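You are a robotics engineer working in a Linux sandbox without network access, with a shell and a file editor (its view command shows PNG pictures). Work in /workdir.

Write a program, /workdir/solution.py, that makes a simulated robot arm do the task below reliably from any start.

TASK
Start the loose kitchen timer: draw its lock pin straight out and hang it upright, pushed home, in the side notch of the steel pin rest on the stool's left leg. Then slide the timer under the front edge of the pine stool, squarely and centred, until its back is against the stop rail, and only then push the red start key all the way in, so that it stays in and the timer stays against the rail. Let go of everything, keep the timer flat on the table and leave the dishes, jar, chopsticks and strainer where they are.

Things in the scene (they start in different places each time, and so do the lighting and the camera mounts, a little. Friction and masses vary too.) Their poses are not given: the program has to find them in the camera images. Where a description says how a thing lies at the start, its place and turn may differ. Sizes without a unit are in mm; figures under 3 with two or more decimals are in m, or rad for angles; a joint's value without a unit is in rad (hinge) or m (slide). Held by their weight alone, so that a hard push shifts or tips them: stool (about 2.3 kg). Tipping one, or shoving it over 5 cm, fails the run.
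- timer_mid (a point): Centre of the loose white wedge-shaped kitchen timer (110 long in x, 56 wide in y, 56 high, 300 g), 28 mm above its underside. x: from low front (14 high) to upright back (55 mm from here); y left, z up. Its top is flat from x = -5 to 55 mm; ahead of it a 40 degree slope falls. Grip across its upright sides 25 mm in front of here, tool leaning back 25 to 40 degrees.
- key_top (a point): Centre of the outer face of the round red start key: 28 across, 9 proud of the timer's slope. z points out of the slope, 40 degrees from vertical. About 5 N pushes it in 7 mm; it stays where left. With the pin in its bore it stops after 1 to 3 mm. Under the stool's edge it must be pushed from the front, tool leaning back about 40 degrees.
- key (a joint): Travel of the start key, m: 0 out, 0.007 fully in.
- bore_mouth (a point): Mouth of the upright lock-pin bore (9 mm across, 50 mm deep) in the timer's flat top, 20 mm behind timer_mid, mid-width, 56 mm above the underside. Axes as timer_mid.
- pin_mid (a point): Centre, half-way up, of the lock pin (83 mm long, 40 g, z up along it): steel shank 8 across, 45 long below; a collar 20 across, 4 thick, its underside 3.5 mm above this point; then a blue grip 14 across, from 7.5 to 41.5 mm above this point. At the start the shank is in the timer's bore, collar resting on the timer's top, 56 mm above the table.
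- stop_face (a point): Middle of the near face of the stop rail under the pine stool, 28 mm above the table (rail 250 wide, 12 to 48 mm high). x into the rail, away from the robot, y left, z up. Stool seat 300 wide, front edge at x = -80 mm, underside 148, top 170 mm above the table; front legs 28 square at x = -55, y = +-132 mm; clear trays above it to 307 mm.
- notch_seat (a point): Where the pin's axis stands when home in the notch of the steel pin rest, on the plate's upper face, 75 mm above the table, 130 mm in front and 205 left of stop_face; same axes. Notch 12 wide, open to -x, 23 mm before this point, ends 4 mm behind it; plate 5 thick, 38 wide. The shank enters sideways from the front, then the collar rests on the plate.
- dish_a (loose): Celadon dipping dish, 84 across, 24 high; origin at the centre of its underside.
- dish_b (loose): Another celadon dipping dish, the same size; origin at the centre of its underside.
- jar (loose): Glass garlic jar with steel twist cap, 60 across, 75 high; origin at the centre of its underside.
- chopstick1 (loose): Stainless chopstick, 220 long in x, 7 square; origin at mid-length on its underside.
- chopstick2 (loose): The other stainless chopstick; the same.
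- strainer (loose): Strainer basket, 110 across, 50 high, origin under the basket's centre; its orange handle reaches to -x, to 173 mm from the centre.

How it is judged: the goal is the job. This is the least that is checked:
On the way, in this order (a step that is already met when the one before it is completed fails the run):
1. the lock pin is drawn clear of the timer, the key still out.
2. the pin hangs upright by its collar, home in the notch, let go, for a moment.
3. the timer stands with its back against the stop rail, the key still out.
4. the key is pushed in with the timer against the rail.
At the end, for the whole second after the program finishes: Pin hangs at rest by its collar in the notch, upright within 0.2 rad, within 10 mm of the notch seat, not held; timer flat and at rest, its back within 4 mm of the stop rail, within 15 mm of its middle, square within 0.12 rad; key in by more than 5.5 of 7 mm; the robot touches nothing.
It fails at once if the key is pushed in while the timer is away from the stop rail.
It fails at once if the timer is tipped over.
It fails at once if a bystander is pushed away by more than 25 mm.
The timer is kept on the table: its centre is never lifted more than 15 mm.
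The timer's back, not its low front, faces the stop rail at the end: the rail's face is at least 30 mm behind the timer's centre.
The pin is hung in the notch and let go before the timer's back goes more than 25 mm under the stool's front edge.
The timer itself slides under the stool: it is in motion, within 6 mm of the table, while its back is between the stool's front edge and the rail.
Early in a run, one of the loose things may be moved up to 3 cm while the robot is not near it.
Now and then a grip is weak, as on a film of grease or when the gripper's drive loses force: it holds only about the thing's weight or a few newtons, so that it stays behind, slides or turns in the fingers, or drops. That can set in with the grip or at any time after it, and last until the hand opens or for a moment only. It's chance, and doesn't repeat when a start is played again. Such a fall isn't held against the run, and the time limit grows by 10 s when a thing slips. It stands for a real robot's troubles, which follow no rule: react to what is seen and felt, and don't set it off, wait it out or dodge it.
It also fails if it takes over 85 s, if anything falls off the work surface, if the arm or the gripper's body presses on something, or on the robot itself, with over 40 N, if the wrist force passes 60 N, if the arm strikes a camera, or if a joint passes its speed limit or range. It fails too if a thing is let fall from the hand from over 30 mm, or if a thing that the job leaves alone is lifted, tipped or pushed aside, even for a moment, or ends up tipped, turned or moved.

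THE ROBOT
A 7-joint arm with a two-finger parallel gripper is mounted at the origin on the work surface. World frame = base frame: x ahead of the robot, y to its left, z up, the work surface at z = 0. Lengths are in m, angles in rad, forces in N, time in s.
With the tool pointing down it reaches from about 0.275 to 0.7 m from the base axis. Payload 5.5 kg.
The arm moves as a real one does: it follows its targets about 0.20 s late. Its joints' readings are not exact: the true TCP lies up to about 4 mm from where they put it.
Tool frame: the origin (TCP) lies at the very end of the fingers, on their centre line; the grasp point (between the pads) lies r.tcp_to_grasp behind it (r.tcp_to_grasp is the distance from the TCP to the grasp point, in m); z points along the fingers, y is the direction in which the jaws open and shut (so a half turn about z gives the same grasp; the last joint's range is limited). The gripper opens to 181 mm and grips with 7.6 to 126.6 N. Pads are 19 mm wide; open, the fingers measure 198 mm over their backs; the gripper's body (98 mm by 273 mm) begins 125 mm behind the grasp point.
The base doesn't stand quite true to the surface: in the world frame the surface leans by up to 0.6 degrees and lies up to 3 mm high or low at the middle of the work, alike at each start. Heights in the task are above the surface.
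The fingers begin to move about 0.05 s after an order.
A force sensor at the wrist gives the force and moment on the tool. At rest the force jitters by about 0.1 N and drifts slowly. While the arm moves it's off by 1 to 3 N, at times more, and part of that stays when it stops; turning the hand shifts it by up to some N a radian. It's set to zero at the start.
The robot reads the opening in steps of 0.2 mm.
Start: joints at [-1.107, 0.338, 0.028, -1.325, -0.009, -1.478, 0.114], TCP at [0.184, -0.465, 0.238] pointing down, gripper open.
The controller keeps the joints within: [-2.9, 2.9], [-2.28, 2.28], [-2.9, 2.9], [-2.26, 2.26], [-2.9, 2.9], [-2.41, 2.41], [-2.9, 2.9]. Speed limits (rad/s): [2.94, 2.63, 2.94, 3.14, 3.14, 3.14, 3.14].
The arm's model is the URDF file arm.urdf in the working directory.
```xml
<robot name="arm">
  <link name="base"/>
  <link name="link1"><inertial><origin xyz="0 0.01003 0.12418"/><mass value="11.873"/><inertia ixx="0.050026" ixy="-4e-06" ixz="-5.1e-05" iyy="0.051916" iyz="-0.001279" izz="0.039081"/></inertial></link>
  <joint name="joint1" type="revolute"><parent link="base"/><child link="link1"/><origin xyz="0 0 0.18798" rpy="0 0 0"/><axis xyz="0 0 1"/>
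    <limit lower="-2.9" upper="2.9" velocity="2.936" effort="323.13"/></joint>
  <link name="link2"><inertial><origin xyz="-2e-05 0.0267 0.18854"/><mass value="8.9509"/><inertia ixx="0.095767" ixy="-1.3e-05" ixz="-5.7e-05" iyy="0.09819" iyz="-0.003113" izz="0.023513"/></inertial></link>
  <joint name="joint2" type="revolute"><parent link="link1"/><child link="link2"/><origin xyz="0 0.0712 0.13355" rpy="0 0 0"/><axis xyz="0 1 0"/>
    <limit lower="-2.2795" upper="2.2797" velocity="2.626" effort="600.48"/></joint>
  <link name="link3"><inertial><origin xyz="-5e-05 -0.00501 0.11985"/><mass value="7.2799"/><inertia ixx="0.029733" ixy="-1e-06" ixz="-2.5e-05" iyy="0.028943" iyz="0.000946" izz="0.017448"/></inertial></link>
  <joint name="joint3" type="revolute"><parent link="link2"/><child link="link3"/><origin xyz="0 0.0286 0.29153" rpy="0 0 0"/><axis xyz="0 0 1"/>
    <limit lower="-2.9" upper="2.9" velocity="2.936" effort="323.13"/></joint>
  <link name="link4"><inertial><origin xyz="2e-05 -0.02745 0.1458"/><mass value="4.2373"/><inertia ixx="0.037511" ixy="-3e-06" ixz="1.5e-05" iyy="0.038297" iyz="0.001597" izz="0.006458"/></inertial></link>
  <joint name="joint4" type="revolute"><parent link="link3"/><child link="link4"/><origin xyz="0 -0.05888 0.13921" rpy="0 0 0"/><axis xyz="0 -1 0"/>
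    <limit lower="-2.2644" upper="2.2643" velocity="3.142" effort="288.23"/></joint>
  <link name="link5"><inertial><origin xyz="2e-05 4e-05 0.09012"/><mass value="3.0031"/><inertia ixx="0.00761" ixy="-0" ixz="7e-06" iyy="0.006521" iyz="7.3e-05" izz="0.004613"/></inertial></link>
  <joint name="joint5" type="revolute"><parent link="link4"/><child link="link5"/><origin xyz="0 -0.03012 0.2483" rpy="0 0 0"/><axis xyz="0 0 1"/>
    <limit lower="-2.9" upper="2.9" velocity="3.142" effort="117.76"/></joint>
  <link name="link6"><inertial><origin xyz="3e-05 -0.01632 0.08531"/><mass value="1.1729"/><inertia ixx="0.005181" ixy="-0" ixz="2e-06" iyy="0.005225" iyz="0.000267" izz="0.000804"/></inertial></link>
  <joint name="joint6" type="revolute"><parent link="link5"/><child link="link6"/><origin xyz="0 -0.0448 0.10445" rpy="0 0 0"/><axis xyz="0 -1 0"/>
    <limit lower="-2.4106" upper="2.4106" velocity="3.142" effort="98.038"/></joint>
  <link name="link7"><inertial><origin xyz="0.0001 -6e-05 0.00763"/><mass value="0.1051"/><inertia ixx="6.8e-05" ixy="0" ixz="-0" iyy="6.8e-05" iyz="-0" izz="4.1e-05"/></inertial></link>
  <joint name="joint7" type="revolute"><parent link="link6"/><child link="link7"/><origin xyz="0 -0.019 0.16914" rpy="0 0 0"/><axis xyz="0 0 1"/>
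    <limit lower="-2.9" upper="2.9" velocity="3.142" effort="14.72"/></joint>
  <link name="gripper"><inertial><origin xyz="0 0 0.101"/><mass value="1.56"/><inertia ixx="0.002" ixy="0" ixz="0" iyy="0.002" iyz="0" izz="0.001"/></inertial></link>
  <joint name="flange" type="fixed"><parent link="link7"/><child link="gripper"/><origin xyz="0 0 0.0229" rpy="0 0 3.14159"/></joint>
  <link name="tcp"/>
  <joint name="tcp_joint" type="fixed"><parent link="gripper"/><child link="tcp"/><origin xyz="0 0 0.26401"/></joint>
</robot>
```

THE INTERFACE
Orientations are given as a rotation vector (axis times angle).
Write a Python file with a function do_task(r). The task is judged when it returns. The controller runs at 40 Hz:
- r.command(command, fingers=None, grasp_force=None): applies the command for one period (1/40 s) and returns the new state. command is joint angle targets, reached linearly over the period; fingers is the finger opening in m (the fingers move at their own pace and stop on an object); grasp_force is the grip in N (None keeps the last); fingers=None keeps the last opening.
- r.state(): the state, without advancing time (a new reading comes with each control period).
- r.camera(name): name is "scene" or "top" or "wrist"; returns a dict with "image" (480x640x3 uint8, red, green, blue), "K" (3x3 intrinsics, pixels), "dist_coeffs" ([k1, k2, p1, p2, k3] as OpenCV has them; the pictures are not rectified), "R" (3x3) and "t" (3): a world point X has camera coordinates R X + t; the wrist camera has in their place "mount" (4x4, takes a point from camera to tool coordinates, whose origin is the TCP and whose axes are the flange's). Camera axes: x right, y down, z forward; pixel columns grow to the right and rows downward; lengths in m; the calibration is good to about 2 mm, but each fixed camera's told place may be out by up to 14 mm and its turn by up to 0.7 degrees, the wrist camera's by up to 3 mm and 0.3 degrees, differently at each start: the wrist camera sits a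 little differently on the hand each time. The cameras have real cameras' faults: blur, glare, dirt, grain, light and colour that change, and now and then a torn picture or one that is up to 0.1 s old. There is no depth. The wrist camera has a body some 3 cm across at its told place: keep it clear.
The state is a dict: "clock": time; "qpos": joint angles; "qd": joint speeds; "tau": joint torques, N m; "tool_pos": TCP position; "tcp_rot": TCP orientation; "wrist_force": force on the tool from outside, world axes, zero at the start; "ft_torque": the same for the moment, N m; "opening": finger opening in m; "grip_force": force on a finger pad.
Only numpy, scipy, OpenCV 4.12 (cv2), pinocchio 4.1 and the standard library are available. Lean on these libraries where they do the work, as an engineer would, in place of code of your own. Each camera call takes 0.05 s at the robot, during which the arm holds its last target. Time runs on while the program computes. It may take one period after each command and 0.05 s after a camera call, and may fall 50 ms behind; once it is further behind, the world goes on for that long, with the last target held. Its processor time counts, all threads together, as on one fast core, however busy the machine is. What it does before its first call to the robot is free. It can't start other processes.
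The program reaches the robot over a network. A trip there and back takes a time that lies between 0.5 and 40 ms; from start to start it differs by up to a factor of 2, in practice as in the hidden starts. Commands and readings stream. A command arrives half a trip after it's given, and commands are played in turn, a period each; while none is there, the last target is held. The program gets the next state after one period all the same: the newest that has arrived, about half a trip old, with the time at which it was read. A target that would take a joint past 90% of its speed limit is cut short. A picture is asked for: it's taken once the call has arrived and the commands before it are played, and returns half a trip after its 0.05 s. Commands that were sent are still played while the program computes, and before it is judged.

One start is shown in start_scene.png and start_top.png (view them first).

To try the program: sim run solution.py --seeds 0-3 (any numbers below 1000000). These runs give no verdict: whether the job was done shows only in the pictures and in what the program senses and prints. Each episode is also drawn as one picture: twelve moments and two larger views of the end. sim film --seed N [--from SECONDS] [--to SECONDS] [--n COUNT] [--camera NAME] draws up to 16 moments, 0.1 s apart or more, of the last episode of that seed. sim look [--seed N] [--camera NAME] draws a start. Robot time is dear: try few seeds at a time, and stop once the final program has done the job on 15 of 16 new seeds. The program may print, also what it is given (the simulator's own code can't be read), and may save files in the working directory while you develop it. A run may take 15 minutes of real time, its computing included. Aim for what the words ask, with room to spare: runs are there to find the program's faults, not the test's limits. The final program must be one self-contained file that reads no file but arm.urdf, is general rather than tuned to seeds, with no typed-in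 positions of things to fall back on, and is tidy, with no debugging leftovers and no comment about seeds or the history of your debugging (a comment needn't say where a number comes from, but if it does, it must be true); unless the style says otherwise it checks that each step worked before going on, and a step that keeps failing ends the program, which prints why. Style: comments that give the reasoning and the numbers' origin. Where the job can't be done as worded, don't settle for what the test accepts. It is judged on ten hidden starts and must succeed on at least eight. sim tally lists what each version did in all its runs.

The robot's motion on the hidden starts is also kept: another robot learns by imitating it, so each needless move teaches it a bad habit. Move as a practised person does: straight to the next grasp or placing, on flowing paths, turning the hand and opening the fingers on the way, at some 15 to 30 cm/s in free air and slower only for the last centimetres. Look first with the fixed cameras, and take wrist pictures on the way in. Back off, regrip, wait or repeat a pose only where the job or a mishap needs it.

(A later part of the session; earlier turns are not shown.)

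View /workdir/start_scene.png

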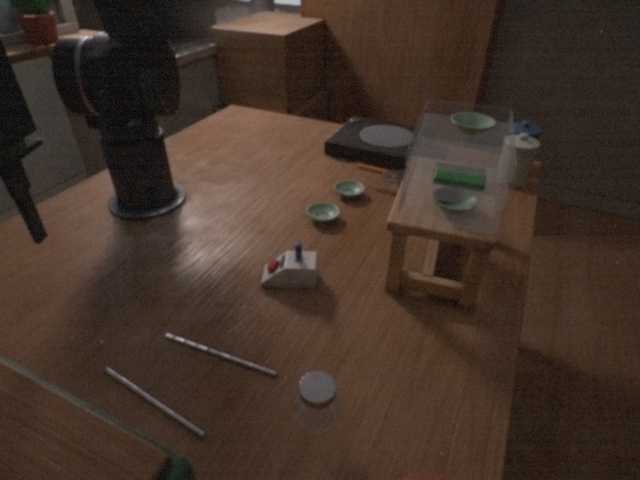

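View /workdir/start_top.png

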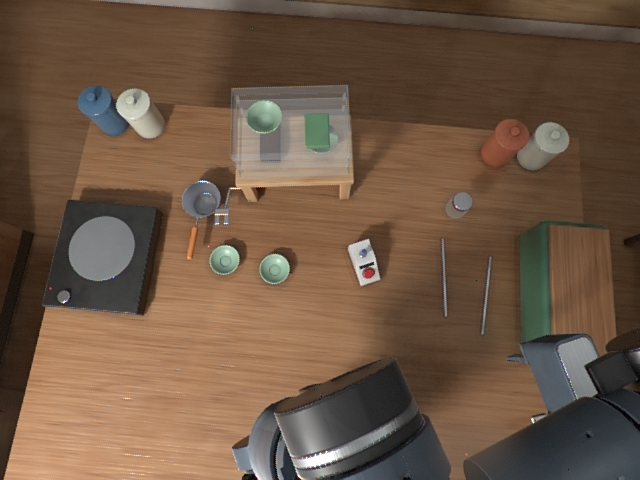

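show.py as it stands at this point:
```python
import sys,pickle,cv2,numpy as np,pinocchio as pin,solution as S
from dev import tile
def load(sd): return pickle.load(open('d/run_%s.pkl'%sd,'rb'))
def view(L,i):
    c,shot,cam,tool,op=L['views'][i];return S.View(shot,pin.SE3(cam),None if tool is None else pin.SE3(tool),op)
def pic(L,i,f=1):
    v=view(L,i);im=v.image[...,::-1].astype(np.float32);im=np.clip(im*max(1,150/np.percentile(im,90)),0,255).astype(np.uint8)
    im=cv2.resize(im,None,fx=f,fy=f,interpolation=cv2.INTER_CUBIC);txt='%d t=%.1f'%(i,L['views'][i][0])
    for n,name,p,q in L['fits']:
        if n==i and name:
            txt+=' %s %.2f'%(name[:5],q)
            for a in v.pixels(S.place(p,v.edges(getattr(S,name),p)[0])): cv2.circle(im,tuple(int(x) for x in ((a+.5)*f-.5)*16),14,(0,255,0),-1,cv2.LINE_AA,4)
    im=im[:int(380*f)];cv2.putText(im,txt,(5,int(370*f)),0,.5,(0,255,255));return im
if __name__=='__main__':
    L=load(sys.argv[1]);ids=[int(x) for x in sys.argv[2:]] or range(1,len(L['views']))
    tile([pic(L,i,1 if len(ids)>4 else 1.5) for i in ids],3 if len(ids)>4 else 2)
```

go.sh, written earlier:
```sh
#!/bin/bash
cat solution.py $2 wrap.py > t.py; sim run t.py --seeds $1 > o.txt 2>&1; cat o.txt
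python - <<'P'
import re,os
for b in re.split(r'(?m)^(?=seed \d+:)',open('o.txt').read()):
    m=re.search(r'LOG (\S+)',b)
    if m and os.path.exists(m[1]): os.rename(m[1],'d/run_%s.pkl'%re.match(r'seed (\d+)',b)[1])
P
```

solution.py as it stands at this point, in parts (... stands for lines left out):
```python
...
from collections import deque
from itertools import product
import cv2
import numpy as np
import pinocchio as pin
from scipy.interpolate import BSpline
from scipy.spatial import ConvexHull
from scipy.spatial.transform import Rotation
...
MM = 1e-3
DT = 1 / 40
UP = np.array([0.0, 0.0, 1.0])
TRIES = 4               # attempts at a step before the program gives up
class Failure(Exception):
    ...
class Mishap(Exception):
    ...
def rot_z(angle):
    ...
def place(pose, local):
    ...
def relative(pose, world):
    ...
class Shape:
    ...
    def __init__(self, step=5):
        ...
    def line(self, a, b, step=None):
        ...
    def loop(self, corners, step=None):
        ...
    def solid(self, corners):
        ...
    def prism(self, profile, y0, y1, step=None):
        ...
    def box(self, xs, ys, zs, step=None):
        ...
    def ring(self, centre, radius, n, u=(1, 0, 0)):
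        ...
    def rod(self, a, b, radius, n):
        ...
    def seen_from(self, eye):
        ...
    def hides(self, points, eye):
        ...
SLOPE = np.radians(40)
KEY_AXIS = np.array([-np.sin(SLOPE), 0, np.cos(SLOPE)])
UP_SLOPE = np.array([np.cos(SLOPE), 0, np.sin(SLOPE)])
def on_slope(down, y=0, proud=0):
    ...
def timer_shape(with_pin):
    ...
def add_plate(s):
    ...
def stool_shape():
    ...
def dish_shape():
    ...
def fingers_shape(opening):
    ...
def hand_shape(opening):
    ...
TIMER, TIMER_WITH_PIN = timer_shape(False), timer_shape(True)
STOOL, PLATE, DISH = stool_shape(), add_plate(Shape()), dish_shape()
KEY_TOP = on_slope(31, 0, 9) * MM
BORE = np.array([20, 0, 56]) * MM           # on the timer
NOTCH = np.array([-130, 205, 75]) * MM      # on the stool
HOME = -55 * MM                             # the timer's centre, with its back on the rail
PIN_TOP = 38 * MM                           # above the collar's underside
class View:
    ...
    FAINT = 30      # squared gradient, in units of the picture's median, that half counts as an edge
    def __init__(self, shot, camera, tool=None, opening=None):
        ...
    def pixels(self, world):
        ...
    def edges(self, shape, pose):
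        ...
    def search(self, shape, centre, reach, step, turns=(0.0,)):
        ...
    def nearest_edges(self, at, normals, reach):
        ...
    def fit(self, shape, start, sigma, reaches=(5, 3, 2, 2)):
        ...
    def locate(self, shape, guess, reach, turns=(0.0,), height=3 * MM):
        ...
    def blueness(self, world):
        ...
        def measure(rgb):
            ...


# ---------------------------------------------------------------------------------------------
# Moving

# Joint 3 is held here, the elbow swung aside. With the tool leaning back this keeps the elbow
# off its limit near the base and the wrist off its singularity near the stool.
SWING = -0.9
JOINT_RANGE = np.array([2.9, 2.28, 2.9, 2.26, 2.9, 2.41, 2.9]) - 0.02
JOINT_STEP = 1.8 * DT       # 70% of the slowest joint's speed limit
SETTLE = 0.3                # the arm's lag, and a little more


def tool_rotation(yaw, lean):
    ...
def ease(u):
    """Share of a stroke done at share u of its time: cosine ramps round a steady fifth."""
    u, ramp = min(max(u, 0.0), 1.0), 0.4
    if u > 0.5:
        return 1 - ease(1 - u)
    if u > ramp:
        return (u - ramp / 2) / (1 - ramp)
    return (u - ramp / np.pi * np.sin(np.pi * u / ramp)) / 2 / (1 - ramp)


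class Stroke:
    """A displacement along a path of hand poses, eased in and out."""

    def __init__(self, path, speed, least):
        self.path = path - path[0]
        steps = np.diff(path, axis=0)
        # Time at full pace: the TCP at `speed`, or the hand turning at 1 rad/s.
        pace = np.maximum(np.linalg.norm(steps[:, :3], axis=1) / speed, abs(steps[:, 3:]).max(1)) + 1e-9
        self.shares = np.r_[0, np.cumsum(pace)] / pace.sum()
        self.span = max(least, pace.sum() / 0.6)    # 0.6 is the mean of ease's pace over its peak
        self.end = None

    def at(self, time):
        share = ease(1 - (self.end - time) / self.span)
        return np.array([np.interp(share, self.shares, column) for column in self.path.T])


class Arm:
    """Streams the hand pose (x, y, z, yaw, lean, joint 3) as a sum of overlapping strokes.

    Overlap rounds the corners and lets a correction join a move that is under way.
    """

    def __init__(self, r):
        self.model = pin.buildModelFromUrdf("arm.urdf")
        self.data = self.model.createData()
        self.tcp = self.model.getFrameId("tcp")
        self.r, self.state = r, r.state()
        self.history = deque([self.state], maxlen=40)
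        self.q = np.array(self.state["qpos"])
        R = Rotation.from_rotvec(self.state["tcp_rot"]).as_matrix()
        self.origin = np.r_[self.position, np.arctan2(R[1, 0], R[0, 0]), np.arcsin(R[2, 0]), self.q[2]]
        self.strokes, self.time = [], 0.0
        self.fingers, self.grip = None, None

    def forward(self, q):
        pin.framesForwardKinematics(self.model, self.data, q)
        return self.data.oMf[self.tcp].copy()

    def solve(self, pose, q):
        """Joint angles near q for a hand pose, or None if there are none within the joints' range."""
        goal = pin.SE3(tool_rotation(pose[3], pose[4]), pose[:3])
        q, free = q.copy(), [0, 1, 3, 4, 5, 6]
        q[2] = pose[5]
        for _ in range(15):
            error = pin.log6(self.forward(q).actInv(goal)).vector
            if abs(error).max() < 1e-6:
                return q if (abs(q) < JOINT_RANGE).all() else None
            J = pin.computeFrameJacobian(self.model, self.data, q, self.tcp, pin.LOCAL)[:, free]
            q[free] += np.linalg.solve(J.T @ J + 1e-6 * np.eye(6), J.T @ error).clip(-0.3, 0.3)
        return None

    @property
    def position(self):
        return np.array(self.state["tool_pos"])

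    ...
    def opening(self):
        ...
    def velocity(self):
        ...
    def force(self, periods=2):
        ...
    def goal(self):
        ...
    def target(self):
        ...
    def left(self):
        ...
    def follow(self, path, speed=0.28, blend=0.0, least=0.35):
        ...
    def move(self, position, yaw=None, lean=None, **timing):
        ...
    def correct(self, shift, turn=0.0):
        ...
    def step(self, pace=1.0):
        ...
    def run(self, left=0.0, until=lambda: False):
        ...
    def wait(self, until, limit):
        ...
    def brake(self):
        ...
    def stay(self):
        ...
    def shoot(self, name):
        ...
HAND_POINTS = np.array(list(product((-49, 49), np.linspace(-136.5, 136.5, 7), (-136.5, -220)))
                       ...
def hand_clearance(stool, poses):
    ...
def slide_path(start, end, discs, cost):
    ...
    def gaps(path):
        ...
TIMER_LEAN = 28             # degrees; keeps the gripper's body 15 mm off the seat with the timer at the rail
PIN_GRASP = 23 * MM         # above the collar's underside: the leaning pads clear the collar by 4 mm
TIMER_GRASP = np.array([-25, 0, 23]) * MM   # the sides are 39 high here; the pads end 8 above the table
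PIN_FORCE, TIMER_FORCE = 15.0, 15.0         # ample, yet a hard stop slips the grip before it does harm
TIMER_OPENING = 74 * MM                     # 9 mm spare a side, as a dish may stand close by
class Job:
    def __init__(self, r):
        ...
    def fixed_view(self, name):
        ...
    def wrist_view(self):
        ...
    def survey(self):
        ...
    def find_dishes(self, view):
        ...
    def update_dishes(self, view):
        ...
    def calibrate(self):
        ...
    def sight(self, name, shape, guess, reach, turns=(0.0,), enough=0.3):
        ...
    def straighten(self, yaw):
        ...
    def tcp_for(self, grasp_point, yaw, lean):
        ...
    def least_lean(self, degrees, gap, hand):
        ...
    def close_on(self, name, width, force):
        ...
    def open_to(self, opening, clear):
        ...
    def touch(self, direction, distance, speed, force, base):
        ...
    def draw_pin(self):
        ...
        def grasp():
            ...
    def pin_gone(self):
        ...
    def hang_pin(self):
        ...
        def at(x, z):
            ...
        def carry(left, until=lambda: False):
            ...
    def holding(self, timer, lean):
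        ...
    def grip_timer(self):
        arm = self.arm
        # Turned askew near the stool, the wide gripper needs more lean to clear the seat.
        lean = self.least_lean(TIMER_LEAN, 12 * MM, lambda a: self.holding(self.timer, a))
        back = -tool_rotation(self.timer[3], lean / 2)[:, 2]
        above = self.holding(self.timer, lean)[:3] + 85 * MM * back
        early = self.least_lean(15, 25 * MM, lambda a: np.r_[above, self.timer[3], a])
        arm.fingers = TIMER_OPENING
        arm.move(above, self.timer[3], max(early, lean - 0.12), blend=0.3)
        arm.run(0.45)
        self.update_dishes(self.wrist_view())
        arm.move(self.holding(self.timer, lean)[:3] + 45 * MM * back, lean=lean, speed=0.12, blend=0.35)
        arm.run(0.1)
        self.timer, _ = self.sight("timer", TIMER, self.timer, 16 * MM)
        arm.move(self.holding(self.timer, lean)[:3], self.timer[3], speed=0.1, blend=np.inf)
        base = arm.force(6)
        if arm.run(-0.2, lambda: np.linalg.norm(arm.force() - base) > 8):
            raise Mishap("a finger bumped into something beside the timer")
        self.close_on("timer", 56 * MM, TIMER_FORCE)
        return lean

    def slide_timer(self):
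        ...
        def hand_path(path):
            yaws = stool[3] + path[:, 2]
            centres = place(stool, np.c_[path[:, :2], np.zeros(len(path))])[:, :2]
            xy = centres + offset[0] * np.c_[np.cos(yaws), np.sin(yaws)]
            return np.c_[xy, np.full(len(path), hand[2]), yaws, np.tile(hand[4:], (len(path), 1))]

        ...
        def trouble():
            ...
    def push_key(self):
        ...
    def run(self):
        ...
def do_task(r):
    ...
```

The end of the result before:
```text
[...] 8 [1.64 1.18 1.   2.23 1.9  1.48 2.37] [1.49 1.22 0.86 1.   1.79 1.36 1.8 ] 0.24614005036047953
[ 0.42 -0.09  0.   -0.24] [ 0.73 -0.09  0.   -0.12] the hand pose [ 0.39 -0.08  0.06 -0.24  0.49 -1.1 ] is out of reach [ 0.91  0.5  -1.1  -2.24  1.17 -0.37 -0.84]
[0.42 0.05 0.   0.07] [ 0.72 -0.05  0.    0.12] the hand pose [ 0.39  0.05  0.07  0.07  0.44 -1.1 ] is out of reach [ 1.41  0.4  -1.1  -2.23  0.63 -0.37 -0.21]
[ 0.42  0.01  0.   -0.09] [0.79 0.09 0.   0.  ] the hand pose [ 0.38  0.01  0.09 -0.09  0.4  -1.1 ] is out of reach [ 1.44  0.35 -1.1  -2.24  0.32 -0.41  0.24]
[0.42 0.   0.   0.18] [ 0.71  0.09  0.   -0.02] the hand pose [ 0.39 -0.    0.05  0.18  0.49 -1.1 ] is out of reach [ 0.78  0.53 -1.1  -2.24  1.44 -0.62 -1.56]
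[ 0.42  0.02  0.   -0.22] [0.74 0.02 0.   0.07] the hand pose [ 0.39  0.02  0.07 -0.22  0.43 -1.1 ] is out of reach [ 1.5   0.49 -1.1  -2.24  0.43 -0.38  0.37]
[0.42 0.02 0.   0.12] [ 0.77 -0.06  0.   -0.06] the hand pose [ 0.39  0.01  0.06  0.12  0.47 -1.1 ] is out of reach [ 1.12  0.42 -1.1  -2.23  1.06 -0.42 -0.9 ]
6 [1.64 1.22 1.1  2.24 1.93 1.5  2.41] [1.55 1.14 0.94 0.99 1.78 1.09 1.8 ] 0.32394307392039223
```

```bash
cd /workdir; python - <<'E'
s=open('solution.py').read()
s=s.replace("SWING = -0.9","SWING = -1.0")
s=s.replace('''    @property
    def position(self):''','''    def reaches(self, *poses):
        """Whether straight moves from the present target through these hand poses stay in reach."""
        q, poses = self.q, (self.target, *poses)
        for a, b in zip(poses, poses[1:]):
            for pose in np.linspace(a, b, 2 + int(abs((b - a) * (5, 5, 5, 1, 1, 1)).max() / 0.15))[1:]:
                q = self.solve(pose, q)
                if q is None or (abs(q) > JOINT_RANGE - 0.02).any():
                    return False
        return True

    @property
    def position(self):''')
a=s.index("        # Turned askew near");b=s.index("        arm.run(0.45)")
s=s[:a]+'''
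        def way_in(lean):
            """Three hand poses; the last of the lean is taken on the way down."""
            grip = self.holding(self.timer, lean)
            back = np.r_[-tool_rotation(grip[3], lean / 2)[:, 2], 0, 0, 0]
            above = grip + 85 * MM * back
            above[4] = max(lean - 0.12, self.least_lean(0, 25 * MM, lambda a: np.r_[above[:4], a]))
            return above, grip + 45 * MM * back, grip

        # Turned askew near the stool, the wide gripper needs more lean to clear the seat.
        # Very near the base the arm cannot give the full lean, and takes the rest while sliding.
        lean = self.least_lean(TIMER_LEAN, 12 * MM, lambda a: self.holding(self.timer, a))
        while lean > 0.2 and not arm.reaches(*way_in(lean)):
            lean -= 0.05
        above, near, _ = way_in(lean)
        arm.fingers = TIMER_OPENING
        arm.move(above[:3], *above[3:5], blend=0.3)
'''+s[b:]
s=s.replace("arm.move(self.holding(self.timer, lean)[:3] + 45 * MM * back, lean=lean,","arm.move(near[:3], lean=lean,")
s=s.replace('''            return np.c_[xy, np.full(len(path), hand[2]), yaws, np.tile(hand[4:], (len(path), 1))]''','''            leans = np.interp(np.arange(len(path)), (0, 0.7 * len(path)), (lean, max(lean, np.radians(TIMER_LEAN))))
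            return np.c_[xy, np.full(len(path), hand[2]), yaws, leans, np.full(len(path), SWING)]''')
open('solution.py','w').write(s)
E
./go.sh 8; python show.py 8
```

View /workdir/d/m.png

```text
seed 8: ran (20.42 s, 0.2 s of it while the program computed)
  peaks (forces smoothed over 0.04 s; joint_speed as a share of its limit): {'wrist_N': 27.12, 'joint_speed': 0.45}
  printed:
    mount [-0.001 -0.002 -0.001  0.002] 0.6627777694378121
    survey {'timer': (array([ 0.494, -0.095,  0.   ,  0.063]), 0.8279815559574852), 'stool': (array([0.749, 0.043, 0.   , 0.076]), 0.5543667816584128)} [[array([ 0.471,  0.312,  0.   , -0.   ]), 0.02], [array([0.393, 0.11 , 0.   , 0.   ]), 0.02]]
    3.02 timer [489.5 -91.6   0.9  62.7] [-4.5  3.3  0.9 -0.6] 0.51 [ 77.  88. -17.]
    3.87 timer [489.5 -91.1   1.2  60.2] [-0.   0.5  0.3 -2.5] 0.55 [   9.   -3. -126.]
    blue 0.7018189391005676 0.3018287831555836
    4.79 closed 0.013451999999999999 14.98362421989441 [0.681 0.478 0.217]
    7.38 stool [762.   51.5   1.1  80.4] [13.1  8.7 -0.1  4.4] 0.46 [ 16. 234.  -5.]
    8.26 stool [762.4  48.8   1.2  79.5] [ 0.4 -2.8  0.1 -0.9] 0.34 [ 54.   1. -45.]
    plate [ 0.019  0.018  0.    -0.   ] 0.4596564305950955
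    10.18 down True [-1.76   1.878 -0.512]
    10.21 home True [-1.658  1.753 -0.747]
    hung 0.8219339101383286
    dishes [[array([ 0.471,  0.312,  0.   , -0.   ]), 0.02], [array([0.393, 0.11 , 0.   , 0.   ]), 0.02]]
    13.22 timer [487.9 -90.3   2.5  59.6] [-1.7  0.8  1.3 -0.6] 0.74 [   7.   -2. -107.]
    14.34 closed 0.055931999999999996 16.783468849025667 [ 0.8   -1.653  0.649]
    14.43 timer [488.2 -89.1   2.8  56.9] [ 0.3  1.2  0.3 -2.7] 0.59 [ 2. -0. -2.]
    stool [-8. -8.  0.  0.] 0.0
    path [[-284. -117.  -20.]
     [-246.  -80.  -11.]
     [-203.  -44.   -5.]
     [-164.  -14.   -2.]
     [-140.   -1.   -0.]
     [-123.    0.    0.]
     [ -87.    0.    0.]]
    in hand [ -0.433   0.327   0.14  -10.124] 0.4619639046740496
    19.10 rail False [-50.381   0.171   3.394] [-4.642  0.678 -7.05 ]
    Stopped: the timer did not reach the rail
    LOG d/run_0.52900.pkl
seed 8 drawn, picture: /workdir/pics/film_31_8.png
1 run
```

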